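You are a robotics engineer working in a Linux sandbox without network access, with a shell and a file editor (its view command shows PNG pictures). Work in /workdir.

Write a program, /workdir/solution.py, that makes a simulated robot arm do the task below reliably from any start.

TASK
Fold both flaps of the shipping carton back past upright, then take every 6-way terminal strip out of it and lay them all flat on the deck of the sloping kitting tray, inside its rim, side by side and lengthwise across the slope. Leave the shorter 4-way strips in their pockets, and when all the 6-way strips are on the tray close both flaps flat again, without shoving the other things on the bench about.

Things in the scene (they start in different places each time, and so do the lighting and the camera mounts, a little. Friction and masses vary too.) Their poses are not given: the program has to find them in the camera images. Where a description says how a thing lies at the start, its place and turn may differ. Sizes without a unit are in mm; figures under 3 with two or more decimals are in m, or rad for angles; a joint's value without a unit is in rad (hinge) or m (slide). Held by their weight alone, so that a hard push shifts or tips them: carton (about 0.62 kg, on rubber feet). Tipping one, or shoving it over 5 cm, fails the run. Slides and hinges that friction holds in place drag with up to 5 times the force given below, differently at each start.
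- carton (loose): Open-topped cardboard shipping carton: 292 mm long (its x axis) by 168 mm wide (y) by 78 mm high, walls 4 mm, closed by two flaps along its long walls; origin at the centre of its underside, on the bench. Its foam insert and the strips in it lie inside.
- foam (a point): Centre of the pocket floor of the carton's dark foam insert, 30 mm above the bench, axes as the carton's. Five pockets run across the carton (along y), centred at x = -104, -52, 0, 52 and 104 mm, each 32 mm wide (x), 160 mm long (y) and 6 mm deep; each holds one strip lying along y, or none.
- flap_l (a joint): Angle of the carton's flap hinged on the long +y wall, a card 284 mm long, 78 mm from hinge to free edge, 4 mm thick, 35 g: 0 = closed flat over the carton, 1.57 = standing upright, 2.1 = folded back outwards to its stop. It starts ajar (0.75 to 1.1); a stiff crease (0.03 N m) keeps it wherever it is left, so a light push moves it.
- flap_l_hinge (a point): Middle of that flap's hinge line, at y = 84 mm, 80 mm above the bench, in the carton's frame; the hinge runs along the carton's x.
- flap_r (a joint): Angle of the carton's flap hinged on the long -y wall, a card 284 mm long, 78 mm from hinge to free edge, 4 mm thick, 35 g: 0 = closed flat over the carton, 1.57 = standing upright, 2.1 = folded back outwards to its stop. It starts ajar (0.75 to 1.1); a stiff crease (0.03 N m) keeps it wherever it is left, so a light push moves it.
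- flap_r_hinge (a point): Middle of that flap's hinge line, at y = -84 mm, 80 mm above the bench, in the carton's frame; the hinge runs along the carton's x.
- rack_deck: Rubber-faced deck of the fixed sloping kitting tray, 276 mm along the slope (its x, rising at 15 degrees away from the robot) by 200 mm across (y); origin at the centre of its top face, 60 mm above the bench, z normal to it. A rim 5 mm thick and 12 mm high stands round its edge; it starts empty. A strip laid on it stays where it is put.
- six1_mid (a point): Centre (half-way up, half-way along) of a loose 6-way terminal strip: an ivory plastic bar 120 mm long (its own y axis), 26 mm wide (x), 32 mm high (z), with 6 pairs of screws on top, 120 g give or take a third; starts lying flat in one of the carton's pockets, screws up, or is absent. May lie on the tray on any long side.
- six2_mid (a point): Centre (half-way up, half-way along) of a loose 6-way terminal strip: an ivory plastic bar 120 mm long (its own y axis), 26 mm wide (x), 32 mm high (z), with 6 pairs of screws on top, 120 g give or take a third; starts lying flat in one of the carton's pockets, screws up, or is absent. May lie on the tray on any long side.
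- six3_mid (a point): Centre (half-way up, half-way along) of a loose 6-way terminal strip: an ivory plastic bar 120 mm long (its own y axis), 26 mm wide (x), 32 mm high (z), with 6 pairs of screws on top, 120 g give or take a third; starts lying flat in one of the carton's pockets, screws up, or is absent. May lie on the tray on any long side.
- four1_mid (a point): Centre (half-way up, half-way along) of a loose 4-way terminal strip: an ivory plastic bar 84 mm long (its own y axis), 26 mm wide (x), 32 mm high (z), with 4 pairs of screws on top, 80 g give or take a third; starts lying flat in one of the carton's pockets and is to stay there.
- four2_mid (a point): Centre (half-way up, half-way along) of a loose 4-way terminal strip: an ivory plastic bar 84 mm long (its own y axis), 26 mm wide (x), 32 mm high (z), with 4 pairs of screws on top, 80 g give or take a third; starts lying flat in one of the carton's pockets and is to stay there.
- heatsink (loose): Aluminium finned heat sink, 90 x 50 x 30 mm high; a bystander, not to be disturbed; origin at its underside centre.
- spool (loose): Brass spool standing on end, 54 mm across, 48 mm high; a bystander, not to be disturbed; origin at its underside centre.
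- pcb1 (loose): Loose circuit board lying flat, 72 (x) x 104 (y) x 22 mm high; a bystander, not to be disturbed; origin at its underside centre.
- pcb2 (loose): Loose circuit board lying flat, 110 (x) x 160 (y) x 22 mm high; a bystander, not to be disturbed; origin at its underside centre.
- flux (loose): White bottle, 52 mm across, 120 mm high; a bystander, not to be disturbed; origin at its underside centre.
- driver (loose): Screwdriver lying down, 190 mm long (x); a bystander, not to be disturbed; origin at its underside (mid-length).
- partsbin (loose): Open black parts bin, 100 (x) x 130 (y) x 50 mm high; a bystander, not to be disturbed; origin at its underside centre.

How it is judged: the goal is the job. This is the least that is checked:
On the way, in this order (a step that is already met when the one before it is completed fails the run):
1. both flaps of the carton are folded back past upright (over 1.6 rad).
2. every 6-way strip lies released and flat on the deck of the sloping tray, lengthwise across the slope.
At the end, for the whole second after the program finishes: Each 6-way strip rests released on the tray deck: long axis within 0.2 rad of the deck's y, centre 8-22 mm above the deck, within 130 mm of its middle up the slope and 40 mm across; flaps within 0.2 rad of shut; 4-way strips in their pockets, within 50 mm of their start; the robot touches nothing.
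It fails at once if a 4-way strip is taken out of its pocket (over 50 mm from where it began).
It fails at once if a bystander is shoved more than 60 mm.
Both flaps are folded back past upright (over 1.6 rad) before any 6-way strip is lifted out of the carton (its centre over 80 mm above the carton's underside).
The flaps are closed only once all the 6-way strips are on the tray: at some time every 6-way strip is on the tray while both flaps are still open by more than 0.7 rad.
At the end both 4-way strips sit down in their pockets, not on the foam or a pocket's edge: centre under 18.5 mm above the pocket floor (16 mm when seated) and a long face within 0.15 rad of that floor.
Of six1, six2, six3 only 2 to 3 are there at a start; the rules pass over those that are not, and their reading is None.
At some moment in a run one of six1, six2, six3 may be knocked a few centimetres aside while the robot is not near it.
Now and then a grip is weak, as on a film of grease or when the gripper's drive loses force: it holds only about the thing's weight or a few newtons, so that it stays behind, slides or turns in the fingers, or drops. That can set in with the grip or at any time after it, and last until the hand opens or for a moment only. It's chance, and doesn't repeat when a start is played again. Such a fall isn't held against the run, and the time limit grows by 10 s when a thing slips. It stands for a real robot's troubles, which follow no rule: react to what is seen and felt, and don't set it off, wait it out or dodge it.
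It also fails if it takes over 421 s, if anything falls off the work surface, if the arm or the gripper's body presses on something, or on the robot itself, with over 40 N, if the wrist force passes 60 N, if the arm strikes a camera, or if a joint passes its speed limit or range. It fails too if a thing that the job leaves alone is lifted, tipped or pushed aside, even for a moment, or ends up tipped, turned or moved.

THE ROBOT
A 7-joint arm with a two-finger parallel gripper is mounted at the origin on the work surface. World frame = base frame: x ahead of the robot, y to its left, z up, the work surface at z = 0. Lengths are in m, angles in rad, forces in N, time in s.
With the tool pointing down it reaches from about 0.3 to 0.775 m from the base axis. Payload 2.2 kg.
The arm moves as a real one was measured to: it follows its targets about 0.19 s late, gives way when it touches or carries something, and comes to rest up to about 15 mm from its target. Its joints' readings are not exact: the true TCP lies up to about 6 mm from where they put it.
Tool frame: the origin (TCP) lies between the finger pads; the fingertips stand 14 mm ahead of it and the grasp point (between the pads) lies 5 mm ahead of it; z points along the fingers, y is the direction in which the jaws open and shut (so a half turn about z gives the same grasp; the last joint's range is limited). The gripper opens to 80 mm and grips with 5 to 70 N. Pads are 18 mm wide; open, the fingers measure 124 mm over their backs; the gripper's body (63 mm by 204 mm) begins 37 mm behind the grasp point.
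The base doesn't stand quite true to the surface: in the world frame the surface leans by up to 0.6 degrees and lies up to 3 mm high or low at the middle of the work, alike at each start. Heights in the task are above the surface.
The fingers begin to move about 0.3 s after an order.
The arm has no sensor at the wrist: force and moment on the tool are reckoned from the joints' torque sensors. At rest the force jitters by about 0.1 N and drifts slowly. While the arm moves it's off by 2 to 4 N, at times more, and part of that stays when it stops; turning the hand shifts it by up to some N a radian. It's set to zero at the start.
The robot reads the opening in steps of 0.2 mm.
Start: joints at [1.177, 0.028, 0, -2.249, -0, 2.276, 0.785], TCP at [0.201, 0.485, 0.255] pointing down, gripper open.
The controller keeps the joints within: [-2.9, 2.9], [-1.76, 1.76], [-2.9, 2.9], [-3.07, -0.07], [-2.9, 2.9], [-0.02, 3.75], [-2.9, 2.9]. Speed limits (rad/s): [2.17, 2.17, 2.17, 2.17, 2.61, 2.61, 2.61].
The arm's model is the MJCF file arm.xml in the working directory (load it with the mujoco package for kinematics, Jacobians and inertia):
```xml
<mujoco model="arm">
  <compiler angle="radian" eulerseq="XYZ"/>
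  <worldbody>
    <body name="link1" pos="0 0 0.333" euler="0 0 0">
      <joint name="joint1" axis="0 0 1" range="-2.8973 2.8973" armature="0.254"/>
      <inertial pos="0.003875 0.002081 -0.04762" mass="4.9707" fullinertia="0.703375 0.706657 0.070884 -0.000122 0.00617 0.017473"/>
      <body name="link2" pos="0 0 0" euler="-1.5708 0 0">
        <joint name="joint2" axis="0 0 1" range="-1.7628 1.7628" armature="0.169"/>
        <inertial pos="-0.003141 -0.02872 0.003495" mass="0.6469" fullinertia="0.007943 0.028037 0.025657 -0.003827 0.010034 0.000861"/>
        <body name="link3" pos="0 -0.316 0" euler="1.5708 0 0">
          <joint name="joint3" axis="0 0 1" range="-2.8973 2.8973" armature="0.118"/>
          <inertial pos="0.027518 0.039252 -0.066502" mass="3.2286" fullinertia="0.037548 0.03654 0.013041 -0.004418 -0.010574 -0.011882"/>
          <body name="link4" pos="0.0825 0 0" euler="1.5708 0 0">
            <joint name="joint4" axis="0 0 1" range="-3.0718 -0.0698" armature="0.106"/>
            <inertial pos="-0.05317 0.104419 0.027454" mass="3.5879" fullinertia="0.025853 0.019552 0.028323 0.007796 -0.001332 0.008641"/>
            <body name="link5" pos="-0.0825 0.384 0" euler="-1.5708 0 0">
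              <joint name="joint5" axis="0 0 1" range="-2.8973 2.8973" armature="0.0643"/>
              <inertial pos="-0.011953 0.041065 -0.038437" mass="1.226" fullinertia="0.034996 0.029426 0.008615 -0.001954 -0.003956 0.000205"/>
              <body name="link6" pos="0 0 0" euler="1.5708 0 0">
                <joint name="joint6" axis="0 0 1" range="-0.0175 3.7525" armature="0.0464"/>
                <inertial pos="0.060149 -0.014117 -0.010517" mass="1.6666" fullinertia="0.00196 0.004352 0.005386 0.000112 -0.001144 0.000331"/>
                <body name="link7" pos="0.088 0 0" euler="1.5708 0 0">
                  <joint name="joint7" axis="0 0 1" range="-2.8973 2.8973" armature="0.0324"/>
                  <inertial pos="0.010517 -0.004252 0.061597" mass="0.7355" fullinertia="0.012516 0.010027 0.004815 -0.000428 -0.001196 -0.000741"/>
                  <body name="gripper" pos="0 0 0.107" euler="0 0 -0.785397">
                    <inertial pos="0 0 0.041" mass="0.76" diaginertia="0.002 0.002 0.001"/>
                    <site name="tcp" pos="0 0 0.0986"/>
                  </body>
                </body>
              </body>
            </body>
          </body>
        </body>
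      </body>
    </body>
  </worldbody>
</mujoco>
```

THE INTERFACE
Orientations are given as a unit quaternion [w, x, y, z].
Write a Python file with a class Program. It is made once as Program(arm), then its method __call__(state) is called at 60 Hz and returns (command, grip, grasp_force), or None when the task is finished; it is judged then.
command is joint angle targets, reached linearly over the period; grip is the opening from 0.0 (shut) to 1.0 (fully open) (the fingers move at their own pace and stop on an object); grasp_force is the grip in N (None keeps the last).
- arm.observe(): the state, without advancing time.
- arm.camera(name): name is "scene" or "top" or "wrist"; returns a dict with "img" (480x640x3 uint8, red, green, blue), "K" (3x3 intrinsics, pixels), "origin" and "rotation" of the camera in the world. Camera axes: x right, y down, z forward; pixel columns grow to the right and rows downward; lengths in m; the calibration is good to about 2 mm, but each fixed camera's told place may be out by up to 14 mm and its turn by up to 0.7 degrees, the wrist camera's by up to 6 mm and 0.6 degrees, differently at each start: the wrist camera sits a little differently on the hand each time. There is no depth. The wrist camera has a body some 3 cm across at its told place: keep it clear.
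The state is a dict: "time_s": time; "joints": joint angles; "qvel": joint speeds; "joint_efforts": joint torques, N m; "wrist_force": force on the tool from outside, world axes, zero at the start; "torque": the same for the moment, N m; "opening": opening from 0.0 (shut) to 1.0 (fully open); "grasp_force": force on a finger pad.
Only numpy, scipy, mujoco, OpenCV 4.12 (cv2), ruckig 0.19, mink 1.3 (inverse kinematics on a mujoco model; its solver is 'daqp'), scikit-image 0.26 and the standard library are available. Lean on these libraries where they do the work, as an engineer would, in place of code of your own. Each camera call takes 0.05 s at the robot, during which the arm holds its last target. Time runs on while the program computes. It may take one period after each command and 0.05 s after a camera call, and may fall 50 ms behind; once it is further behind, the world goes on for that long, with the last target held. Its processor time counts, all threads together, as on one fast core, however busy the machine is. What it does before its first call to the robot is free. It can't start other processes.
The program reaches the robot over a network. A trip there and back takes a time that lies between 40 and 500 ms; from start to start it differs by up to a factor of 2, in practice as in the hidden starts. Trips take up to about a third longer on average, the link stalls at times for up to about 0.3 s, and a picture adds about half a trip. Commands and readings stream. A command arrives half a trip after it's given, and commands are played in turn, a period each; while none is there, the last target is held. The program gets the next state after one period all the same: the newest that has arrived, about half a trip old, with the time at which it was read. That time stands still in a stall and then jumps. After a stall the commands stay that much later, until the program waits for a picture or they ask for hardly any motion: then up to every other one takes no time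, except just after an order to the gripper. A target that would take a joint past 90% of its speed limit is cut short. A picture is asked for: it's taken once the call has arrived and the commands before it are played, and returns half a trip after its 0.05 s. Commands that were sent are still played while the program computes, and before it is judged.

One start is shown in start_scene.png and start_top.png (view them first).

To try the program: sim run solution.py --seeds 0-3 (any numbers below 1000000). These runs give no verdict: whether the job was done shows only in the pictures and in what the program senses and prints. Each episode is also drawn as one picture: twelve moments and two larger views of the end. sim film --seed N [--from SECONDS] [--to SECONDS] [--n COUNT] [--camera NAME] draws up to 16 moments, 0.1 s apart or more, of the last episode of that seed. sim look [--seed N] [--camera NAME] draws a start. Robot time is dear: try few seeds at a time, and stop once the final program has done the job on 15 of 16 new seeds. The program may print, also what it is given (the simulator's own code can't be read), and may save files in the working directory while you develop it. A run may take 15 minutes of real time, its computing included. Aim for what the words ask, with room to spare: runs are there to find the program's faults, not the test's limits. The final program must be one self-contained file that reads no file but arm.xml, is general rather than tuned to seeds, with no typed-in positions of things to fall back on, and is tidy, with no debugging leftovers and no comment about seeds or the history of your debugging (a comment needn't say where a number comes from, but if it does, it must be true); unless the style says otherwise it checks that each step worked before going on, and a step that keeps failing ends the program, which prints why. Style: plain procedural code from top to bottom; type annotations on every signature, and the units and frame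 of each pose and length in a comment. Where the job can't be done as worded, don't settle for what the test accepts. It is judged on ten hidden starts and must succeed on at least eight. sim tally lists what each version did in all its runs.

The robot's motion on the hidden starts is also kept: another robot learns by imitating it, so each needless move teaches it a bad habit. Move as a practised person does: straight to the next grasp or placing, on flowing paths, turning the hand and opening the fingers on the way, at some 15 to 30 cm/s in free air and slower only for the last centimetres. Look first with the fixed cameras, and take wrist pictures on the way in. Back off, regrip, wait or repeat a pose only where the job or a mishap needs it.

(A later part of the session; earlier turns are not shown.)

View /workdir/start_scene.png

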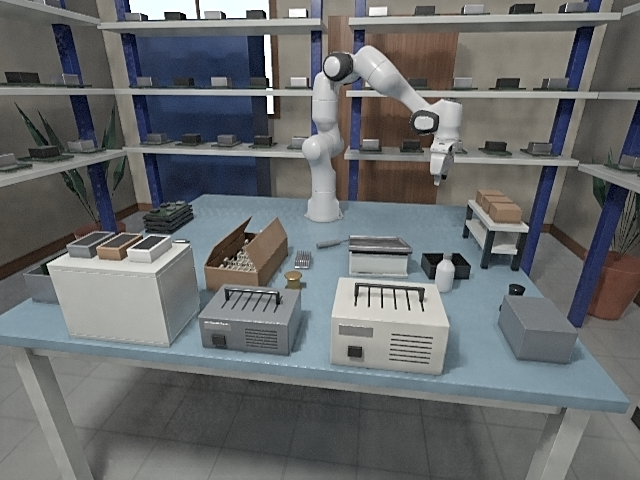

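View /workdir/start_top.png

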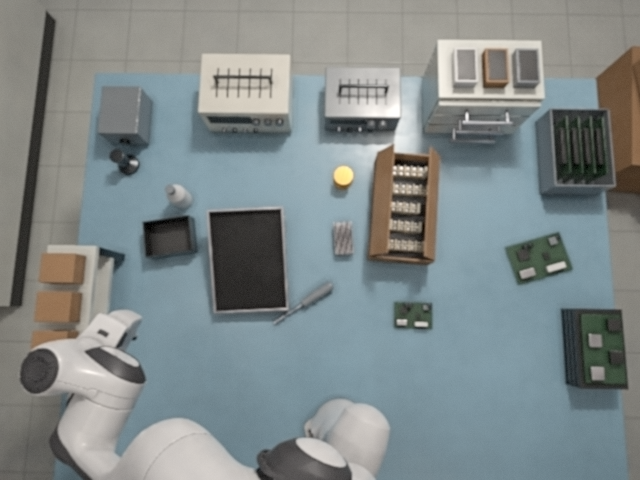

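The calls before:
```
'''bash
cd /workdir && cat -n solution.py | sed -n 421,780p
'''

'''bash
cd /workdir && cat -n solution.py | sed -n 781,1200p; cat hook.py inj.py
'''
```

```text
   421	
   422	
   423	def survey(top: View) -> Scene | None:
   424	    """Carton and tray from the overhead camera, or None if either does not fit its model."""
   425	    x, y, yaw = find_patch(top, cardboard(top), 0.1, (0.29, 0.17))
   426	    carton, carton_found = fit_carton(top, np.array([x, y, 0, yaw, 0.93, 0.93]),
   427	                                      [0.02, 0.02, 0.003, 0.1, 0.12, 0.12], (8, 5, 3))
   428	    r, g, _ = colours(top)
   429	    dark_grey = np.clip((150 - g) / 60, 0, 1) * (abs(np.log(r / g)) < 0.12)
   430	    x, y, yaw = find_patch(top, dark_grey, DECK_HEIGHT, (0.265, 0.2))
   431	    tray, tray_found = fit_tray(top, np.array([x, y, DECK_HEIGHT, yaw]),
   432	                                [0.02, 0.02, 0.001, 0.1], (8, 6, 4))
   433	    return Scene(carton, tray, tray[:3].copy()) if min(carton_found, tray_found) > 0.6 else None
   434	
   435	
   436	def fit_mount(picture: View, told: Array, gap: float) -> tuple[Array, float]:
   437	    """The wrist camera's pose in the tool frame, from its told one and the fingers in its picture."""
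   438	    along = np.linspace(0.08, 0.92, 10)[:, None]
   439	    sides, signed = [], []
   440	    for side, (start, end, across, brighter) in product((1, -1), FINGER_EDGES):
   441	        line = np.array(start) * (1 - along) + np.array(end) * along + (0, gap / 2, 0)
   442	        sides.append([(line + way * np.array(across)) * (1, side, 1) for way in (4e-4, -4e-4)])
   443	        signed += [brighter] * len(along)
   444	    points = local(told, np.concatenate(sides, axis=1))  # m, told camera frame
   445	    light = np.log(cv2.GaussianBlur(picture.img.astype(np.float32).mean(2), (0, 0), 1.2) + 8)
   446	
   447	    def contrast(shifts: Array, twist: float) -> Array:
   448	        """Mean contrast across the edges for camera shifts (mm) after a twist (mrad)."""
   449	        scaled = (local(pose(yaw=twist / 1e3), points) - shifts[:, None, None] / 1e3) @ picture.K.T
   450	        values = sample(light, scaled[..., :2] / scaled[..., 2:])
   451	        step = np.tanh((values[:, 0] - values[:, 1]) / 0.4)
   452	        return np.where(signed, step, abs(step)).mean(1)
   453	
   454	    shifts = np.mgrid[-8:8.1:0.5, -8:8.1:0.5, -7.5:6.1:1.5].reshape(3, -1).T
   455	    first = np.r_[shifts[contrast(shifts, 0).argmax()], 0]
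   456	    simplex = first + np.vstack([np.zeros(4), np.diag([0.6, 0.6, 0.6, 3])])
   457	    best = minimize(lambda p: -contrast(p[None, :3], p[3])[0], first, method="Nelder-Mead",
   458	                    options={"initial_simplex": simplex, "xatol": 0.05})
   459	    return told @ pose(yaw=best.x[3] / 1e3) @ pose(*best.x[:3] / 1e3), -best.fun
   460	
   461	
   462	def rib_probes(length: float) -> Array:
   463	    """Points (m, strip's top face) just inside and just outside its ribs, as [in/out, rib, point]."""
   464	    ribs = []
   465	    for middle in np.arange(0.006 - length / 2, length / 2, RIB_PITCH):
   466	        outer = abs(middle) > length / 2 - 0.01  # the end walls are twice as thick, outwards
   467	        middle, half = (middle + np.sign(middle) * 0.003, 0.003) if outer else (middle, 0.0015)
   468	        edges = [((x, middle + side * half), (0, side))
   469	                 for x, side in product((-0.0115, -0.004, 0.004, 0.0115), (1, -1))]
   470	        edges += [((side * STRIP_WIDTH / 2, middle), (side, 0)) for side in (1, -1, 1, -1)]
   471	        points, outwards = np.array(edges).swapaxes(0, 1)
   472	        ribs.append([points - 0.001 * outwards, points + 0.001 * outwards])
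   473	    return np.array(ribs).swapaxes(0, 1)
   474	
   475	
   476	def fit_ribs(view: View, light: Array, seat: Array) -> tuple[Strip, float]:
   477	    """Fit a strip lying screws up near seat (world pose on the surface under it) by its ribs.
   478	
   479	    light is the picture's log brightness. Also return the ribs' mean contrast (0..1).
   480	    """
   481	    cell = 0.0004  # m, of a patch laid over the strip's top face
   482	    x, y = np.mgrid[-100:100, -280:280] * cell
   483	    patch = sample(light, project(view, apply(seat, np.stack([x, y, x * 0 + STRIP_HEIGHT], -1))))
   484	
   485	    def contrasts(probes: Array, moves: Array) -> Array:
   486	        """Each rib's contrast for each move: x, y (m) and yaw in the seat's frame."""
   487	        across, along, yaw = moves.T[..., None, None, None]
   488	        at = ((probes @ (1, 1j)) * np.exp(1j * yaw) + across + 1j * along) / cell + 100.5 + 280.5j
   489	        values = patch[at.real.astype(int), at.imag.astype(int)]
   490	        return np.tanh((values[:, 0] - values[:, 1]) / 0.25).mean(-1)
   491	
   492	    coarse = np.mgrid[-2:3, -28:29, -3:4].reshape(3, -1).T * (0.0025, 0.001, 0.045)
   493	    fine = np.mgrid[-4:5, -2:3, -3:4].reshape(3, -1).T * (0.0005, 0.0004, 0.012)
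   494	    fits = []
   495	    for length in (SIX_WAY, FOUR_WAY):
   496	        probes, best = rib_probes(length), np.zeros(3)
   497	        for moves in (coarse, fine, fine / 2):
   498	            found = contrasts(probes, best + moves)
   499	            choice = found.sum(1).argmax()
   500	            best, ribs = best + moves[choice], found[choice]
   501	        strip = Strip(seat @ pose(*best[:2], STRIP_HEIGHT / 2, best[2]),
   502	                      np.array([STRIP_WIDTH, length, STRIP_HEIGHT]))
   503	        fits.append((strip, ribs))
   504	    # The long strip wins if its two extra ribs are over half as clear as the rest.
   505	    strip, ribs = max(fits, key=lambda fit: (fit[1] - 0.6 * fits[1][1].mean()).sum())
   506	    return strip, ribs.mean()
   507	
   508	
   509	def fit_strip(view: View, mask: Array, seat: Array, length: float) -> tuple[Strip, float]:
   510	    """Fit a strip lying any way near seat (world pose on the surface under it) by its outline."""
   511	    # Closing an image along the strip fills in its screws and the notches between its ribs.
   512	    ends = project(view, apply(seat, np.array([[0, -0.011, 0.02], [0, 0.011, 0.02]])))
   513	    half = np.round((ends[1] - ends[0]) / 2).astype(int)
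   514	    middle = min(abs(half).max(), 40)
   515	    line = cv2.line(np.zeros((2 * middle + 1,) * 2, np.uint8),
   516	                    (middle - half).tolist(), (middle + half).tolist(), 1)
   517	    r, _, b = colours(view)
   518	    warmth = (2 * r - b).clip(0, 255) * (1 - cardboard(view))  # has truer edges than the mask
   519	    solid, warmth = (cv2.morphologyEx(image.astype(np.uint8), cv2.MORPH_CLOSE, line) / scale
   520	                     for image, scale in ((mask * 255, 255), (warmth, 100)))
   521	    passes = [(image, max(middle * share, 3))
   522	              for image, share in ((solid, 1), (solid, 0.6), (warmth, 0.35), (warmth, 0.25))]
   523	
   524	    upright = np.array([STRIP_WIDTH, length, STRIP_HEIGHT])
   525	    # Spreads of the pose in the seat's frame (m, rad) and of the outline's swelling by blur (m).
   526	    flat = np.array([0.006, 0.008, 0.001, 0.08, 0.01, 0.01, 0.001])
   527	    askew = np.array([0.01, 0.012, 0.02, 0.1, 0.1, 0.2, 0.0005])
   528	    fits = []
   529	    for size, (spread, doubt) in product((upright, upright[::-1]), ((flat, 0), (askew, 0.2))):
   530	        params, found = fit_outline(view, lambda p: [box(seat @ pose(*p[:6]), *size + p[6])],
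   531	                                    np.array([0, 0, size[2] / 2, 0, 0, 0, 0]), spread, passes, [])
   532	        lowest = params[2] - size[2] / 2 - abs(np.sin(params[5])) * length / 2  # m, seat frame
   533	        if lowest > -0.006:
   534	            fits.append((Strip(seat @ pose(*params[:6]), size, rough=True), found - doubt))
   535	    return max(fits, key=lambda fit: fit[1], default=(Strip(seat, upright), 0.0))
   536	
   537	
   538	def ivory_plan(view: View, scene: Scene, mask: Array, grid: Array) -> Array:
   539	    """An ivory mask at world points (m), zero where the camera cannot see them."""
   540	    pixels = project(view, grid)
   541	    plan = sample(mask, pixels) * in_picture(pixels)
   542	    lit = plan > 0
   543	    walls = depths(view, pixels[lit], carton_boxes(scene.carton) + tray_boxes(scene.tray)[:1])
   544	    plan[lit] *= ((walls.min(0) > local(view.pose, grid[lit])[:, 2])
   545	                  & np.isinf(depths(view, pixels[lit], view.hand)).all(0))
   546	    return plan
   547	
   548	
   549	def find_strips(view: View, scene: Scene, around: Array) -> list[Strip]:
   550	    """The strips within some 0.25 m of a world point (m), in the carton, on the tray or bench."""
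   551	    cell = 0.0025  # m
   552	    grid = plan_grid(around, 0.27, cell)
   553	    height, on_deck = support(scene, grid)
   554	    grid[..., 2] = height + STRIP_HEIGHT / 2
   555	    mask, light = ivory(view), np.log(view.img[..., 2].astype(np.float32) + 15)
   556	    plan = cv2.morphologyEx(ivory_plan(view, scene, mask, grid), cv2.MORPH_CLOSE, np.ones((5, 5)))
   557	
   558	    def filled(turned: Array, length: float) -> Array:
   559	        """Ivory area (m^2) in a strip's footprint, less the gaps in it and the ivory around it."""
   560	        cells = round(length / cell) + 3 | 1
   561	        inner = cv2.boxFilter(turned, -1, (cells, 11), normalize=False)
   562	        outer = cv2.boxFilter(turned, -1, (cells + 6, 17), normalize=False)
   563	        return (inner - 0.45 * cells * 11 - 0.5 * (outer - inner)) * cell ** 2
   564	
   565	    strips = []
   566	    for _ in range(7):
   567	        # Blobs give the directions worth trying.
   568	        outlines, _ = cv2.findContours((plan > 0.5).astype(np.uint8), cv2.RETR_EXTERNAL,
   569	                                       cv2.CHAIN_APPROX_SIMPLE)
   570	        blob = max(outlines, key=cv2.contourArea, default=None)
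   571	        if blob is None or cv2.contourArea(blob) * cell ** 2 < 0.0012:
   572	            break
   573	        region = cv2.drawContours(np.zeros_like(plan), [blob], 0, 1, -1)
   574	        _, sides, degrees = cv2.minAreaRect(blob)
   575	        yaws = np.arange(0, np.pi, 0.07)
   576	        if min(sides) * cell < 0.048:
   577	            yaws = -np.radians(degrees + 90 * (sides[0] < sides[1])) + np.array([-0.05, 0, 0.05])
   578	        (score, at, yaw), length = max(
   579	            (best_rectangle(plan * region, yaws, lambda p: filled(p, length)), length)
   580	            for length in (SIX_WAY, FOUR_WAY))
   581	        if score < 0.0003:
   582	            plan *= 1 - region
   583	            continue
   584	        ground = deck_pose(scene.tray) if on_deck[at] else pose(yaw=scene.tray[3])
   585	        seat = ground @ pose(yaw=yaw - scene.tray[3])
   586	        seat[:3, 3] = grid[at] - seat[:3, 2] * STRIP_HEIGHT / 2
   587	        plan[(abs(local(seat, grid)[..., :2]) < (0.018, length / 2 + 0.012)).all(-1)] = 0
   588	        strip, contrast = fit_ribs(view, light, seat)
   589	        if contrast > 0.62:
   590	            plan[(abs(local(strip.pose, grid)[..., :2]) < strip.size[:2] / 2 + 0.008).all(-1)] = 0
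   591	            strips.append(strip)
   592	            continue
   593	        strip, found = fit_strip(view, mask, seat, length)
   594	
   595	        # Other things on the bench are ivory too: a strip there has to fit well and lie alone.
   596	        ends = apply(strip.pose, np.array([[0, 1, 0], [0, -1, 0]]) * (length / 2 + 0.005))
   597	        alone = region.sum() * cell ** 2 < 0.009 and np.hypot(*seat[:2, 3]) < REACH
   598	        needed = 0.4 if height[at] > scene.carton[2] else 0.55 if alone else np.inf
   599	        if found > needed and in_picture(project(view, ends)).all():
   600	            strips.append(strip)
   601	    return strips
   602	
   603	
   604	def fit_held(view: View, tool: Array, held: Strip) -> tuple[Array, float]:
   605	    """Roughly where a held strip now is (world pose), and how far (rad) it has turned in the fingers."""
   606	    mask = cv2.resize(ivory(view), None, fx=0.25, fy=0.25, interpolation=cv2.INTER_AREA)
   607	    mask = cv2.morphologyEx(mask, cv2.MORPH_CLOSE, np.ones((31, 1)))[:92] - 0.6  # above the pads
   608	    corners = np.array(list(product((-0.5, 0.5), repeat=3))) * held.size
   609	    pivot = pose(z=TIP - PAD)
   610	    fits = []
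   611	    for turn, slide in product(np.arange(-6, 7) * 0.15, np.arange(-2, 3) * 0.003):
   612	        moved = tool @ pivot @ pose(slide, pitch=turn) @ np.linalg.inv(pivot) @ held.pose
   613	        pixels = np.clip(project(view, apply(moved, corners)), -4e3, 4e3) / 4
   614	        hull = cv2.convexHull(pixels.round().astype(np.int32))
   615	        covered = (cv2.fillConvexPoly(np.zeros_like(mask), hull, 1) * mask).sum()
   616	        fits.append((covered - 200 * abs(turn), moved, abs(turn)))
   617	    return max(fits, key=lambda fit: fit[0])[1:]
   618	
   619	
   620	# ---------------------------------------------------------------- the arm
   621	
   622	def tool_pose(model: mink.Configuration) -> Array:
   623	    """The TCP's pose in the world at a configuration."""
   624	    return model.get_transform_frame_to_world("tcp", "site").as_matrix()
   625	
   626	
   627	def measured_pose(robot: Robot, offsets: Array) -> Array:
   628	    """The TCP's pose in the world by the latest joint readings plus offsets (rad)."""
   629	    robot.probe.update(robot.state["joints"] + offsets)
   630	    return tool_pose(robot.probe)
   631	
   632	
   633	def take_picture(robot: Robot, name: str) -> View:
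   634	    """A picture with the camera's told pose."""
   635	    shot = robot.arm.camera(name)
   636	    robot.state = robot.arm.observe()
   637	    camera = pose(*shot["origin"])
   638	    camera[:3, :3] = Rotation.from_quat(shot["rotation"], scalar_first=True).as_matrix()
   639	    return View(shot["img"], shot["K"], camera)
   640	
   641	
   642	def wrist_picture(robot: Robot) -> View:
   643	    """A wrist picture with the camera's calibrated pose."""
   644	    view = take_picture(robot, "wrist")
   645	    tool = measured_pose(robot, robot.offsets)
   646	    middle = robot.state["opening"] * STROKE / 2 + 0.014  # m, of a finger along the tool's y
   647	    view.pose = tool @ robot.mount
   648	    view.hand = [box(tool @ pose(0, side * middle, -0.012), 0.024, 0.032, 0.046) for side in (1, -1)]
   649	    return view
   650	
   651	
   652	def follow(robot: Robot, tool: Array) -> Command:
   653	    """The command that takes the TCP to the next pose (world) of its path in one period."""
   654	    before, robot.tool = robot.plan.q, tool
   655	    robot.tasks[0].set_target(mink.SE3.from_matrix(tool))
   656	    for _ in range(2):
   657	        robot.plan.integrate_inplace(
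   658	            mink.solve_ik(robot.plan, robot.tasks, PERIOD, "daqp", damping=1e-4), PERIOD)
   659	    speed = (robot.plan.q - before) / PERIOD
   660	
   661	    # The target leads the plan by as much as the springs need to overcome inertia, damping and
   662	    # friction, so that the arm neither trails behind nor stops short.
   663	    model, data = robot.plan.model, robot.plan.data
   664	    jacobian, inertial = np.zeros((6, 7)), np.zeros(7)
   665	    mujoco.mj_forward(model, data)
   666	    mujoco.mj_jacBody(model, data, jacobian[:3], jacobian[3:], model.body("gripper").id)
   667	    mujoco.mj_mulM(model, data, inertial, (speed - robot.speed) / PERIOD)
   668	    robot.speed = speed
   669	    robot.sliding = np.clip(robot.sliding + speed * PERIOD / 0.002, -1, 1)
   670	    torque = (inertial + (JOINT_DAMPER + jacobian.T @ FLANGE_DAMPER @ jacobian) @ speed
   671	              + FRICTION_BIAS + FRICTION * robot.sliding)
   672	    lead = np.linalg.solve(JOINT_SPRING + jacobian.T @ FLANGE_SPRING @ jacobian, torque)
   673	    robot.lead += np.clip(0.3 * (lead - robot.lead), -PERIOD, PERIOD)  # at most 1 rad/s
   674	    target = np.clip(robot.plan.q + robot.lead - robot.offsets, *(model.jnt_range + (0.04, -0.04)).T)
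   675	    return target, robot.gap / STROKE, GRIP
   676	
   677	
   678	def coordinates(tool: Array) -> Array:
   679	    """x, y, z (m, world), yaw, pitch and roll of a tool pose, with no jump in the wrist's range."""
   680	    yaw, pitch, roll = Rotation.from_matrix(tool[:3, :3]).as_euler("ZYX")
   681	    yaw_mid = np.arctan2(tool[1, 3], tool[0, 3]) + np.pi / 4  # where the last joint is centred
   682	    yaw = (yaw - yaw_mid + np.pi) % (2 * np.pi) + yaw_mid - np.pi
   683	    return np.r_[tool[:3, 3], yaw, pitch, roll % (2 * np.pi)]
   684	
   685	
   686	def move(robot: Robot, way: list[Waypoint], abort: Callable[[], bool] = lambda: False,
   687	         end_gap: float | None = None) -> Step:
   688	    """Move through waypoints, rounding the corners; brake and return False if abort() comes true.
   689	
   690	    The fingers are ordered to end_gap (m) early enough to start moving as the hand arrives.
   691	    """
   692	    knots = np.array([coordinates(tool) for tool, _ in [(robot.tool, 0)] + way])
   693	    legs = np.diff(knots, axis=0)
   694	    times = np.r_[0, np.cumsum(np.maximum(
   695	        np.linalg.norm(legs[:, :3], axis=1) / [speed for _, speed in way],
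   696	        np.linalg.norm(legs[:, 3:], axis=1) / TURN_RATE))]
   697	    window = np.hanning(31)
   698	    clock = np.arange(-len(window) * PERIOD, times[-1] + len(window) * PERIOD, PERIOD)
   699	    path = np.array([np.convolve(np.interp(clock, times, column), window / window.sum(), "valid")
   700	                     for column in knots.T])
   701	    ticks = np.arange(path.shape[1])
   702	    tick, pace, brake = 1.0, 1.0, 1.0
   703	    while tick < ticks[-1] and brake > 0:
   704	        if brake < 1 or abort():
   705	            brake -= 0.07
   706	        elif end_gap is not None and ticks[-1] - tick < 0.2 / PERIOD:
   707	            robot.gap = end_gap
   708	        # The path slows down wherever a joint would have to hurry.
   709	        pace = np.clip(pace + 0.1 * (1 - abs(robot.speed).max() / JOINT_SPEED), 0.1, 1)
   710	        tick += pace * max(brake, 0)
   711	        yield follow(robot, pose(*(np.interp(tick, ticks, column) for column in path)))
   712	    return brake == 1
   713	
   714	
   715	def wait_until(robot: Robot, done: Callable[[], bool], timeout: float) -> Step:
   716	    """Hold still until done() or for timeout (s); return done()."""
   717	    tool = robot.tool
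   718	    for _ in range(round(timeout / PERIOD)):
   719	        if done():
   720	            break
   721	        yield follow(robot, tool)
   722	    return done()
   723	
   724	
   725	def way_to(robot: Robot, goal: Array) -> list[Waypoint]:
   726	    """Back out along the fingers until above everything, then go to a tool pose (world)."""
   727	    tool = robot.tool
   728	    rise = (TRAVEL_Z - 0.01 - tool[2, 3]) / -tool[2, 2]  # m along the tool's -z
   729	    return [(tool @ pose(z=-rise), FAST)] * int(rise > 0.01) + [(goal, FAST)]
   730	
   731	
   732	def bump_guard(robot: Robot) -> Callable[[], bool]:
   733	    """A test for a wrist force well beyond the present one."""
   734	    before = robot.state["wrist_force"].copy()
   735	    return lambda: np.linalg.norm(robot.state["wrist_force"] - before) > BUMP
   736	
   737	
   738	def holding(robot: Robot) -> bool:
   739	    """Whether the fingers are kept apart by about a strip's width; notes where they last felt it."""
   740	    if robot.state["grasp_force"] > 1:
   741	        robot.last_felt = measured_pose(robot, robot.offsets)[:3, 3]
   742	    return 0.021 < robot.state["opening"] * STROKE < 0.043
   743	
   744	
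   745	# ---------------------------------------------------------------- the job
   746	
   747	def look_around(robot: Robot) -> Scene:
   748	    """Find carton and tray from above, and how the wrist camera sits on the hand."""
   749	    for _ in range(TRIES):
   750	        scene = survey(take_picture(robot, "top"))
   751	        if scene is not None:
   752	            break
   753	    else:
   754	        raise Failure("the overhead camera does not show the carton and the tray")
   755	    for _ in range(TRIES):
   756	        view = take_picture(robot, "wrist")
   757	        told = np.linalg.inv(measured_pose(robot, np.zeros(7))) @ view.pose  # tool frame
   758	        robot.mount, contrast = fit_mount(view, told, robot.state["opening"] * STROKE)
   759	        if contrast > 0.3:
   760	            return scene
   761	    raise Failure("the wrist camera does not show the fingers")
   762	
   763	
   764	def approach_carton(robot: Robot, scene: Scene) -> Step:
   765	    """Measure the carton from above it, and by it the errors of the wrist joints' readings."""
   766	    robot.gap = READY
   767	    rough = scene.carton
   768	    for height in (0.29, 0.33, 0.37):  # m, carton frame
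   769	        yield from move(robot, [(pose(*rough[:4]) @ hand_down(0, 0.01, height), FAST)])
   770	        view = wrist_picture(robot)
   771	        seen, found = fit_carton(view, np.r_[rough, 0, 0],
   772	                                 [0.02, 0.02, 0.006, 0.05, 0.15, 0.15, 0.02, 0.02], (40, 25, 12, 6))
   773	        if found > 0.7:
   774	            break
   775	    else:
   776	        raise Failure("the wrist camera does not show the carton")
   777	
   778	    # The carton stands level and turned as the overhead camera saw it; the rest is the wrist's.
   779	    seen_pose = pose(*seen[:4], *seen[6:])
   780	    error = Rotation.from_matrix((pose(yaw=rough[3]) @ np.linalg.inv(seen_pose))[:3, :3])
```

```text
   781	    robot.offsets[4:] = np.linalg.solve(robot.probe.data.xaxis[4:].T, error.as_rotvec())
   782	    robot.plan.update(robot.plan.q + robot.offsets)
   783	    robot.tool = tool_pose(robot.plan)
   784	    position = apply(measured_pose(robot, robot.offsets) @ robot.mount, local(view.pose, seen[:3]))
   785	    scene.carton = np.r_[position, rough[3], seen[4:6]]
   786	    scene.tray[:2] += position[:2] - rough[:2]
   787	    scene.tray[2] = position[2] + DECK_HEIGHT
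   788	
   789	
   790	def look_at_carton(robot: Robot, scene: Scene, height: float) -> Step:
   791	    """Measure carton and flaps from a TCP height (m, carton frame); return the picture."""
   792	    yield from move(robot, way_to(robot, pose(*scene.carton[:4]) @ hand_down(0, 0.02, height)))
   793	    view = wrist_picture(robot)
   794	    fits = []
   795	    for flaps in (scene.carton[4:], *product((2.0, 1.3, 0.6), repeat=2)):
   796	        fits.append(fit_carton(view, np.r_[scene.carton[:4], flaps],
   797	                               [0.005, 0.005, 0.003, 0.02, 0.2, 0.2], (30, 15, 6)))
   798	        if fits[-1][1] > 0.75:
   799	            break
   800	    scene.carton, found = max(fits, key=lambda fit: fit[1])
   801	    if found < 0.5:
   802	        raise Failure("the carton is no longer where it was")
   803	    return view
   804	
   805	
   806	def flap_touch(scene: Scene, side: int, angle: float, opening: bool,
   807	               back: float = 0, up: float = 0) -> Array:
   808	    """Tool pose (world) at which the fingers touch a flap's inner (opening) or outer face.
   809	
   810	    Where the flap leans over the fingers its free edge rests on their side, and elsewhere their
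   811	    tips rest on its face. back and up (m) set the hand off from there.
   812	    """
   813	    face = -1 if opening else 1
   814	    sink = 0.018  # m, fingertips below the free edge of an upright flap
   815	    leans_over = (angle < np.pi / 2) == opening
   816	    radius = FLAP_WIDTH if leans_over else FLAP_WIDTH - sink
   817	    y = HINGE_Y - radius * np.cos(angle) + face * (CARD / 2 * np.sin(angle) + PAD + back)
   818	    z = HINGE_Z + radius * np.sin(angle) + face * CARD / 2 * np.cos(angle) - sink * leans_over
   819	    return pose(*scene.carton[:4]) @ hand_down(0, side * y, z + TIP + up)
   820	
   821	
   822	def open_flaps(robot: Robot, scene: Scene) -> Step:
   823	    """Push both flaps back from the inside, nearly to their stops; return a picture of the result."""
   824	    for _ in range(TRIES):
   825	        between = False
   826	        for side, index in ((-1, 5), (1, 4)):
   827	            if scene.carton[index] > 1.9:
   828	                continue
   829	            start = scene.carton[index] - 0.15
   830	            way = [] if between else [(flap_touch(scene, side, start, True, 0.008, 0.07), FAST)]
   831	            way.append((flap_touch(scene, side, start, True, 0.008), FAST))
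   832	            way += [(flap_touch(scene, side, angle, True), PUSH)
   833	                    for angle in np.linspace(start, FLAP_STOP - 0.04, 14)]
   834	            if not (yield from move(robot, way, bump_guard(robot))):
   835	                break
   836	            scene.carton[index], between = FLAP_STOP - 0.04, True
   837	        view = yield from look_at_carton(robot, scene, 0.26)
   838	        if scene.carton[4:].min() > 1.85:
   839	            return view
   840	    raise Failure(f"the flaps stay at {scene.carton[4:].round(2)} rad")
   841	
   842	
   843	def count_strips(robot: Robot, scene: Scene, view: View) -> Step:
   844	    """Find all the strips in the open carton; return how many are 6-way."""
   845	    for attempt in range(TRIES):
   846	        if attempt:
   847	            view = yield from look_at_carton(robot, scene, 0.26 + 0.03 * attempt)
   848	        scene.strips = [strip for strip in find_strips(view, scene, scene.carton[:3])
   849	                        if over_carton(scene, strip.pose[:3, 3])]
   850	        sixes = sum(strip.size[1] == SIX_WAY for strip in scene.strips)
   851	        if sixes in (2, 3) and len(scene.strips) == sixes + 2:
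   852	            return sixes
   853	    raise Failure(f"{len(scene.strips)} strips show in the carton, {sixes} of them 6-way")
   854	
   855	
   856	def look_for_strip(robot: Robot, scene: Scene, spot: Array, rise: float) -> Step:
   857	    """Look at a world point (m) from rise (m) above the usual height; return the nearest unlaid strip."""
   858	    in_carton = over_carton(scene, spot)
   859	    sideways = -local(pose(*scene.carton[:4]), spot)[1] if in_carton else 0.4 * rise  # m, to centre it
   860	    height = max(TRAVEL_Z, support(scene, spot)[0] + 0.17) + rise
   861	    goal = pose(*spot[:2], 0, scene.carton[3]) @ hand_down(0, sideways, height)
   862	    yield from move(robot, way_to(robot, goal))
   863	    view = wrist_picture(robot)
   864	    if in_carton:
   865	        carton, found = fit_carton(view, scene.carton, [0.004, 0.004, 0.001, 0.01, 0.05, 0.05], (12, 6))
   866	        if found > 0.7:
   867	            scene.carton = carton
   868	    scene.strips = find_strips(view, scene, spot)
   869	    return min(unlaid(scene), key=lambda s: np.linalg.norm(s.pose[:2, 3] - spot[:2]), default=None)
   870	
   871	
   872	def under_hand(robot: Robot, strip: Strip) -> bool:
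   873	    """Whether a strip lies nearly enough below the hand to be taken without a closer look."""
   874	    return np.linalg.norm(strip.pose[:2, 3] - robot.tool[:2, 3]) < 0.075
   875	
   876	
   877	def find_next(robot: Robot, scene: Scene, spot: Array) -> Step:
   878	    """Get a close look at the unlaid strip expected at a world point (m), searching if need be.
   879	
   880	    Return None if it turns out to lie on the tray as it should.
   881	    """
   882	    middle = (scene.carton[:3] + scene.tray[:3]) / 2
   883	    outwards = np.sign(scene.tray[1] - scene.carton[1]) * np.array([0, 0.17, 0])
   884	    places = sorted([scene.carton[:3], middle, scene.tray[:3]], key=lambda p: np.linalg.norm(p - spot))
   885	    places += [scene.tray[:3] + outwards, middle - (0.12, 0, 0), scene.carton[:3] - outwards]
   886	    for place, rise in [(spot, 0), (spot, 0.12)] + [(place, 0.12) for place in places]:
   887	        strip = yield from look_for_strip(robot, scene, place, rise)
   888	        if strip is not None and (rise or not under_hand(robot, strip)):
   889	            strip = yield from look_for_strip(robot, scene, strip.pose[:3, 3], 0)
   890	        if strip is not None:
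   891	            return strip
   892	        if len(laid_slots(scene)) > len(scene.slots):
   893	            scene.slots = laid_slots(scene)
   894	            return None
   895	    raise Failure("a 6-way strip is missing and nowhere to be seen")
   896	
   897	
   898	def plan_grasp(robot: Robot, scene: Scene, strip: Strip) -> tuple[Array, float]:
   899	    """The tool pose (world) and finger gap (m) that take a strip deep, central and with room."""
   900	    bench = box(pose(*scene.carton[:2], scene.carton[2] - 0.05), 3, 3, 0.1)
   901	    obstacles = (carton_boxes(scene.carton) + tray_boxes(scene.tray) + [foam_box(scene.carton), bench]
   902	                 + [box(other.pose, *other.size) for other in scene.strips if other is not strip])
   903	    # In the strip's frame: the hand's turn, its shifts (m), the fingertips' depth (m) and its tilt.
   904	    if strip.rough:
   905	        options = product((0, np.pi), (0, -0.015, 0.015, -0.033, 0.033, -0.048, 0.048), (0,),
   906	                          (0.018, 0.013), (0, 0.2, -0.2, 0.35))
   907	        plays = (0.022, 0.015, 0.01)  # m, gap less the strip's width
   908	    else:
   909	        options = product((0, np.pi), (0, -0.007, 0.007, -0.02, 0.02, -0.035, 0.035),
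   910	                          (0, -0.001, 0.001), (0.021, 0.0175, 0.014), (0, 0.1, 0.2))
   911	        plays = (0.01, 0.008)
   912	    options = np.array(list(options))
   913	    tools = np.array([strip.pose @ pose(across, along, strip.size[2] / 2 - depth, yaw=turn)
   914	                      @ hand_down(0, 0, 0) @ pose(pitch=tilt) @ pose(z=-TIP)
   915	                      for turn, along, across, depth, tilt in options])
   916	    yaws = np.where(options[:, 0] == 0, coordinates(tools[0])[3], coordinates(tools[-1])[3])
   917	    last_joint = np.arctan2(strip.pose[1, 3], strip.pose[0, 3]) + np.pi / 4 - yaws
   918	    effort = (abs(yaws - coordinates(robot.tool)[3]) * 3 + (abs(last_joint) > 2.6) * 1e4
   919	              + abs(options[:, 1:] - (0, 0, 0.021, 0)) @ (450, 0, 400, 8))
   920	    best = []
   921	    for play in plays:
   922	        gap = strip.size[0] + play
   923	        room = clearances(tools, hand_boxes(robot, gap), obstacles)
   924	        lack = np.c_[0.006 - room[:, :3].min(1),  # m too little room for the body and the camera,
   925	                     0.004 - room[:, 3:].min(1),  # behind the fingers
   926	                     (plays[0] - play) / 2 + abs(options[:, 2])]  # and between pads and strip
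   927	        cost = effort + 0.6 * (np.maximum(lack * 1e3, 0) ** 2).sum(1)
   928	        best.append((cost.min(), cost.argmin(), gap))
   929	    _, choice, gap = min(best)
   930	    return tools[choice], gap
   931	
   932	
   933	def grasp_strip(robot: Robot, scene: Scene, strip: Strip) -> Step:
   934	    """Take hold of a strip; return it in the tool frame, or None if the hold is not firm."""
   935	    tool, gap = plan_grasp(robot, scene, strip)
   936	    robot.gap = gap
   937	    # A hand that has far to turn lines up above everything; otherwise it does so on the way down.
   938	    turning = abs(coordinates(tool) - coordinates(robot.tool))[3] > 0.25
   939	    line_up = max((TRAVEL_Z - 0.02 - tool[2, 3]) / -tool[2, 2], 0.09) if turning else 0.09
   940	    way = [(tool @ pose(z=-line_up), FAST), (tool @ pose(z=-0.035), FAST),
   941	           (tool, SLOW / 2 if strip.rough else SLOW)]
   942	    if not (yield from move(robot, way, bump_guard(robot), end_gap=0)):
   943	        return None
   944	    firm = yield from wait_until(robot, lambda: robot.state["grasp_force"] > 0.6 * GRIP, 1.2)
   945	    if not (firm and holding(robot)):
   946	        yield from release(robot, gap)
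   947	        return None
   948	    on_its_side = robot.state["opening"] * STROKE > (STRIP_WIDTH + STRIP_HEIGHT) / 2
   949	    size = np.array([STRIP_WIDTH, SIX_WAY, STRIP_HEIGHT])[::-1 if on_its_side else 1]
   950	    held = np.linalg.inv(tool) @ strip.pose @ pose(z=(size[2] - strip.size[2]) / 2)
   951	    held[1, 3] = 0  # the jaws centre it
   952	    return Strip(held if held[0, 1] > 0 else held @ pose(yaw=np.pi), size)
   953	
   954	
   955	def release(robot: Robot, gap: float) -> Step:
   956	    """Open the fingers to a gap (m) and wait until they have let go."""
   957	    robot.gap = gap
   958	    if not (yield from wait_until(robot, lambda: robot.state["opening"] * STROKE > gap - 0.006, 3)):
   959	        raise Failure("the fingers do not open")
   960	
   961	
   962	def next_slot(scene: Scene, total: int) -> float:
   963	    """Where (m, deck x) the next strip goes: beside the others, filling the row up the slope."""
   964	    # On a near tray the row lies high up, where the wrist is not stretched straight.
   965	    top = np.clip(0.66 - np.hypot(*scene.tray[:2]), 0.03, 0.09)
   966	    if not scene.slots:
   967	        return top - SLOT_PITCH * (total - 1)
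   968	    beside = [slot + way * SLOT_PITCH for slot, way in product(scene.slots, (1, -1))]
   969	    return max(beside, key=lambda x: (min(abs(x - slot) for slot in scene.slots) > 0.045,
   970	                                      abs(x) < 0.1, x < top + 0.01, x))
   971	
   972	
   973	def free_slot(view: View, scene: Scene, wanted: float) -> float:
   974	    """The place (m, deck x) nearest to the wanted one that shows room for a strip and the fingers."""
   975	    x, y = np.mgrid[-0.13:0.13:0.002, -0.07:0.07:0.002]
   976	    grid = apply(deck_pose(scene.tray), np.stack([x, y, np.full_like(x, STRIP_HEIGHT / 2)], -1))
   977	    bright = ivory(view) * (view.img[..., 1] > 110)
   978	    area = (ivory_plan(view, scene, bright, grid) > 0.5).sum(1) * 0.002 ** 2  # m^2 by row
   979	    places = wanted + np.arange(-50, 51) * 0.004
   980	    return min(places[abs(places) < 0.105], key=lambda place: abs(place - wanted)
   981	               + 1e3 * max(area[abs(x[:, 0] - place) < 0.031].sum() - 1.5e-4, 0))
   982	
   983	
   984	def measure_tray(view: View, scene: Scene) -> None:
   985	    """Correct the tray's pose by a wrist picture, if its rim shows there."""
   986	    tray, found = fit_tray(view, scene.tray, [0.01, 0.01, 0.003, 0.02], (25, 12, 6, 3))
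   987	    if found > 0.6:
   988	        scene.tray = tray
   989	
   990	
   991	def hand_over_deck(scene: Scene, held: Strip, x: float, y: float, lift: float) -> Array:
   992	    """Tool pose (world) with a held strip's underside at (x, y, lift) m in the deck frame."""
   993	    return deck_pose(scene.tray) @ pose(x, y, lift + held.size[2] / 2) @ np.linalg.inv(held.pose)
   994	
   995	
   996	def lay_strip(robot: Robot, scene: Scene, held: Strip, slot: float) -> Step:
   997	    """Lay a strip (tool frame) at a slot (m, deck x); return False if it is lost on the way."""
   998	    # The hand comes in from the free side, so that the strip does not hide the slot.
   999	    aside = -0.04 if scene.slots and slot < min(scene.slots) else 0.04  # m
  1000	    way = way_to(robot, hand_over_deck(scene, held, slot + aside, 0.012, 0.135))
  1001	    if not (yield from move(robot, way, lambda: not holding(robot))):
  1002	        return False
  1003	    view = wrist_picture(robot)
  1004	    if not holding(robot):
  1005	        return False
  1006	    seen, turn = fit_held(view, measured_pose(robot, robot.offsets), held)
  1007	    view.hand.append(box(seen, *held.size + (0.005, 0.016, 0.005)))
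  1008	    measure_tray(view, scene)
  1009	    slot = free_slot(view, scene, slot)
  1010	
  1011	    # A strip that has turned meets the deck early with one end, and the deck turns it back.
  1012	    way = [(hand_over_deck(scene, held, slot, 0, 0.038 + SIX_WAY / 2 * np.sin(turn)), FAST),
  1013	           (hand_over_deck(scene, held, slot, 0, 0.008), SLOW),
  1014	           (hand_over_deck(scene, held, slot, 0, -0.001), CREEP)]
  1015	    bumped, gap = bump_guard(robot), held.size[0] + 0.01
  1016	    landed = yield from move(robot, way, lambda: bumped() or not holding(robot), end_gap=gap)
  1017	    if not landed and not holding(robot):
  1018	        return False
  1019	    yield from release(robot, gap)
  1020	    scene.slots.append(slot)
  1021	    return True
  1022	
  1023	
  1024	def look_at_tray(robot: Robot, scene: Scene) -> Step:
  1025	    """Measure the tray and the strips on it."""
  1026	    yield from move(robot, way_to(robot, deck_pose(scene.tray) @ hand_down(0.02, 0.015, 0.18)))
  1027	    view = wrist_picture(robot)
  1028	    measure_tray(view, scene)
  1029	    scene.strips = find_strips(view, scene, scene.tray[:3])
  1030	    scene.slots = laid_slots(scene)
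  1031	
  1032	
  1033	def kit_strips(robot: Robot, scene: Scene, total: int) -> Step:
  1034	    """Move the unlaid strips to the tray until a picture shows all of them laid there."""
  1035	    queue = sorted((s for s in unlaid(scene) if over_carton(scene, s.pose[:3, 3])),
  1036	                   key=lambda s: np.linalg.norm(s.pose[:2, 3] - robot.tool[:2, 3]))
  1037	    spots = [strip.pose[:3, 3] for strip in queue]  # m, world: where strips are expected
  1038	    strip = queue[0] if queue and under_hand(robot, queue[0]) else None
  1039	    for _ in range(total + 3 * TRIES):
  1040	        if not spots:
  1041	            yield from look_at_tray(robot, scene)
  1042	            if len(scene.slots) >= total:
  1043	                return
  1044	            spots = [s.pose[:3, 3] for s in unlaid(scene)[:1]] or [scene.tray[:3]]
  1045	        if strip is None:
  1046	            strip = yield from find_next(robot, scene, spots[0])
  1047	        if strip is None:
  1048	            spots.pop(0)
  1049	            continue
  1050	        apart = np.linalg.norm(np.array(spots)[:, :2] - strip.pose[:2, 3], axis=1)
  1051	        spots.pop(apart.argmin() if apart.min() < 0.02 else 0)
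  1052	        held = yield from grasp_strip(robot, scene, strip)
  1053	        if held is None:
  1054	            print("no firm hold on the strip; trying again")
  1055	            spots.insert(0, strip.pose[:3, 3])
  1056	        elif not (yield from lay_strip(robot, scene, held, next_slot(scene, total))):
  1057	            print("the strip slipped out of the fingers; going back for it")
  1058	            spots.insert(0, robot.last_felt)
  1059	            robot.gap = READY
  1060	        strip = None
  1061	    raise Failure("the strips keep failing to reach their places on the tray")
  1062	
  1063	
  1064	def close_flaps(robot: Robot, scene: Scene) -> Step:
  1065	    """Push both flaps shut from the outside, the nearer one first."""
  1066	    for _ in range(TRIES):
  1067	        hand_y = local(pose(*scene.carton[:4]), robot.tool[:3, 3])[1]
  1068	        for side, index in ((1, 4), (-1, 5))[::1 if hand_y > 0 else -1]:
  1069	            if scene.carton[index] < 0.12:
  1070	                continue
  1071	            start = min(scene.carton[index] + 0.3, FLAP_STOP)
  1072	            way = way_to(robot, flap_touch(scene, side, start, False, 0.012, 0.05))
  1073	            way.append((flap_touch(scene, side, start, False, 0.012), FAST))
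  1074	            way += [(flap_touch(scene, side, angle, False), PUSH)
  1075	                    for angle in np.linspace(start, -0.05, 22)]
  1076	            if (yield from move(robot, way, bump_guard(robot))):
  1077	                scene.carton[index] = 0
  1078	        yield from look_at_carton(robot, scene, 0.24)
  1079	        if scene.carton[4:].max() < 0.12:
  1080	            return
  1081	    raise Failure(f"the flaps stay at {scene.carton[4:].round(2)} rad")
  1082	
  1083	
  1084	def strips_in_place(robot: Robot, scene: Scene) -> bool:
  1085	    """Whether the overhead camera shows no bare deck where strips were laid."""
  1086	    top = take_picture(robot, "top")
  1087	    top.pose[:3, 3] += scene.tray[:3] - scene.overhead
  1088	    green = cv2.GaussianBlur(top.img[..., 1].astype(np.float32), (0, 0), 1.5)
  1089	    deck = apply(deck_pose(scene.tray), np.mgrid[-0.12:0.12:0.01, -0.08:0.08:0.01, 0:1].T)
  1090	    along = np.array([[0, -0.045, 0.016], [0, 0, 0.016], [0, 0.045, 0.016]])  # m, strip frame
  1091	    tops = np.array([apply(strip.pose, along) for strip in scene.strips if is_laid(scene, strip)])
  1092	    bare = np.percentile(sample(green, project(top, deck)), 30)
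  1093	    return sample(green, project(top, tops)).min() > 1.25 * bare
  1094	
  1095	
  1096	def job(robot: Robot) -> Step:
  1097	    """The whole task, from the first look to the closed carton."""
  1098	    robot.plan.update(robot.state["joints"])
  1099	    robot.tool = tool_pose(robot.plan)
  1100	    scene = look_around(robot)
  1101	    yield from approach_carton(robot, scene)
  1102	    view = yield from open_flaps(robot, scene)
  1103	    total = yield from count_strips(robot, scene, view)
  1104	    yield from kit_strips(robot, scene, total)
  1105	    yield from close_flaps(robot, scene)
  1106	    if not strips_in_place(robot, scene):
  1107	        print("a strip has moved on the tray; going back to look")
  1108	        yield from kit_strips(robot, scene, total)
  1109	    print(f"done: {total} strips are on the tray and the carton is closed")
  1110	
  1111	
  1112	class Program:
  1113	    """Runs the job, one command for each call."""
  1114	
  1115	    def __init__(self, arm: Any) -> None:
  1116	        cv2.setNumThreads(1)
  1117	        model = mujoco.MjModel.from_xml_path("arm.xml")
  1118	        # Joints 3 and 5 move reluctantly and drift back to zero, which keeps a straight wrist calm.
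  1119	        posture = mink.PostureTask(model, [0, 0, 0.1, 0, 0.1, 0, 0], gain=0.005)
  1120	        posture.set_target(np.zeros(7))
  1121	        self.robot = Robot(arm, mink.Configuration(model), mink.Configuration(model),
  1122	                           [mink.FrameTask("tcp", "site", 1.0, 0.2), posture])
  1123	        self.steps = job(self.robot)
  1124	
  1125	    def __call__(self, state: dict[str, Any]) -> Command | None:
  1126	        self.robot.state = state
  1127	        try:
  1128	            return next(self.steps, None)
  1129	        except Failure as reason:
  1130	            print(f"stopped: {reason}")
  1131	            return None

# ---- development recording (appended to a copy of the solution)
import pickle, time, copy
np.set_printoptions(precision=3,suppress=True,linewidth=170)
REC={'log':[],'ev':[]}; RB=[None]
def _t(): return RB[0].state['time_s']
def _wrap(name,after):
    f=globals()[name]
    def g(*a,**k):
        r=f(*a,**k); after(r,*a); return r
    globals()[name]=g
import os; TAG=os.urandom(3).hex(); OUT=open(f'd/run_{TAG}.pkl','wb'); NL=[0]
def _ev(kind,*d):
    if not NL[0] and kind=='move': print('rec',TAG)
    pickle.dump(((kind,_t(),d),REC['log'][NL[0]:]),OUT); NL[0]=len(REC['log']); OUT.flush()
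def _vd(v): return dict(img=v.img,K=v.K,pose=v.pose,hand=v.hand)
def _fs(r,view,scene,around):
    _ev('strips',_vd(view),scene.carton,scene.tray,around,[(s.pose,s.size) for s in r]); out=[]
    for s in r:
        d=support(scene,s.pose[:3,3])[1]; L=np.linalg.inv(deck_pose(scene.tray) if d else pose(*scene.carton[:4]))@s.pose
        out.append('%s%d%s(%.0f %.0f %.0f|%.2f %.2f)'%('T' if d else 'C',6 if s.size[1]>.1 else 4,'' if s.size[0]<.03 else 's',*(L[:3,3]*1e3),np.arctan(L[0,1]/L[1,1]),L[2,1]))
    print('%.1f'%_t(),' '.join(sorted(out)))
_wrap('find_strips',_fs)
def _fc(r,view,*a): _ev('carton',_vd(view),r[0],a); print('%.1f carton'%_t(),r[0],round(r[1],2))
_wrap('fit_carton',_fc)
def _ft(r,view,*a): _ev('tray',_vd(view),r[0],a); print('%.1f tray'%_t(),r[0],round(r[1],2))
_wrap('fit_tray',_ft)
def _pg(r,robot,scene,strip):
    L=np.linalg.inv(strip.pose)@r[0]@pose(z=TIP); print('   grasp tip',L[:3,3]*1e3,'axis',L[:3,2],'gap',r[1])
_wrap('plan_grasp',_pg)
_wrap('free_slot',lambda r,v,s,w:print('   slot %.3f wanted %.3f'%(r,w)))
def _fh(r,v,tool,held): _ev('held',_vd(v),tool,held.pose,held.size); print('   held turn %.2f'%r[1])
_wrap('fit_held',_fh)
_mv=move
def move(robot,way,*a,**k):
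    n=len(REC['log']); f0=robot.state['wrist_force']; r=yield from _mv(robot,way,*a,**k)
    F=np.array([np.linalg.norm(l[0]['wrist_force']-f0) for l in REC['log'][n:]] or [0]); _ev('move',n,len(REC['log']),r)
    if not r or F.max()>8: print('%.1f   move ok=%s dF %.1f'%(_t(),r,F.max()))
    return r
_rel=release
def release(robot,gap):
    yield from _rel(robot,gap)
_wu=wait_until
def wait_until(robot,done,timeout):
    t=_t(); r=yield from _wu(robot,done,timeout); s=robot.state
    print('%.1f   wait %.2f gap %.1f grip %.1f err'%(_t(),_t()-t,s['opening']*80,s['grasp_force']),(measured_pose(robot,robot.offsets)-tool_pose(robot.plan))[:3,3]*1e3,'F',s['wrist_force'].round(1)); return r
_P=Program
class Program(_P):
    def __call__(self,state):
        RB[0]=self.robot
        try: c=_P.__call__(self,state)
        except Exception:
            import traceback; print(traceback.format_exc()); c=None
        if c is None:
            print('offsets',self.robot.offsets[4:]); v=take_picture(self.robot,'top'); _ev('end',_vd(v))
        else:
            c=INJECT(self.robot,c)
            w=bool(c[1]==0 and 21<state['opening']*80<34 and state['grasp_force']<20 and REC['log'][-12][0]['grasp_force']>30)
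            if w and _t()>getattr(self,'tw',0)+1: self.tw=_t(); print('%.1f   WEAK'%_t(),state['grasp_force'])
            REC['log'].append((state,c,tool_pose(self.robot.plan)))
        return c
def INJECT(robot,c): return c
_I={'n':0,'t':0,'f':None}
_ls=lay_strip
def lay_strip(robot,scene,held,slot):
    _I['n']+=1; _I['f']=None
    if _I['n'] in DROPS:
        _I['f']=DROPS[_I['n']]; _I['a']=robot.tool[1,3]; _I['b']=scene.tray[1]
    r=yield from _ls(robot,scene,held,slot); _I['f']=None
    return r
def INJECT(robot,c):
    f=_I['f']
    if f is not None and ((f>0 and (robot.tool[1,3]-_I['a'])/(_I['b']-_I['a'])>f) or (f<0 and robot.tool[2,3]>-f)):
        _I['f']=None; _I['t']=7; print('%.1f INJECT'%_t(),f,robot.tool[:3,3])
    if _I['t']>0: _I['t']-=1; return c[0],.45,c[2]
    return c
```

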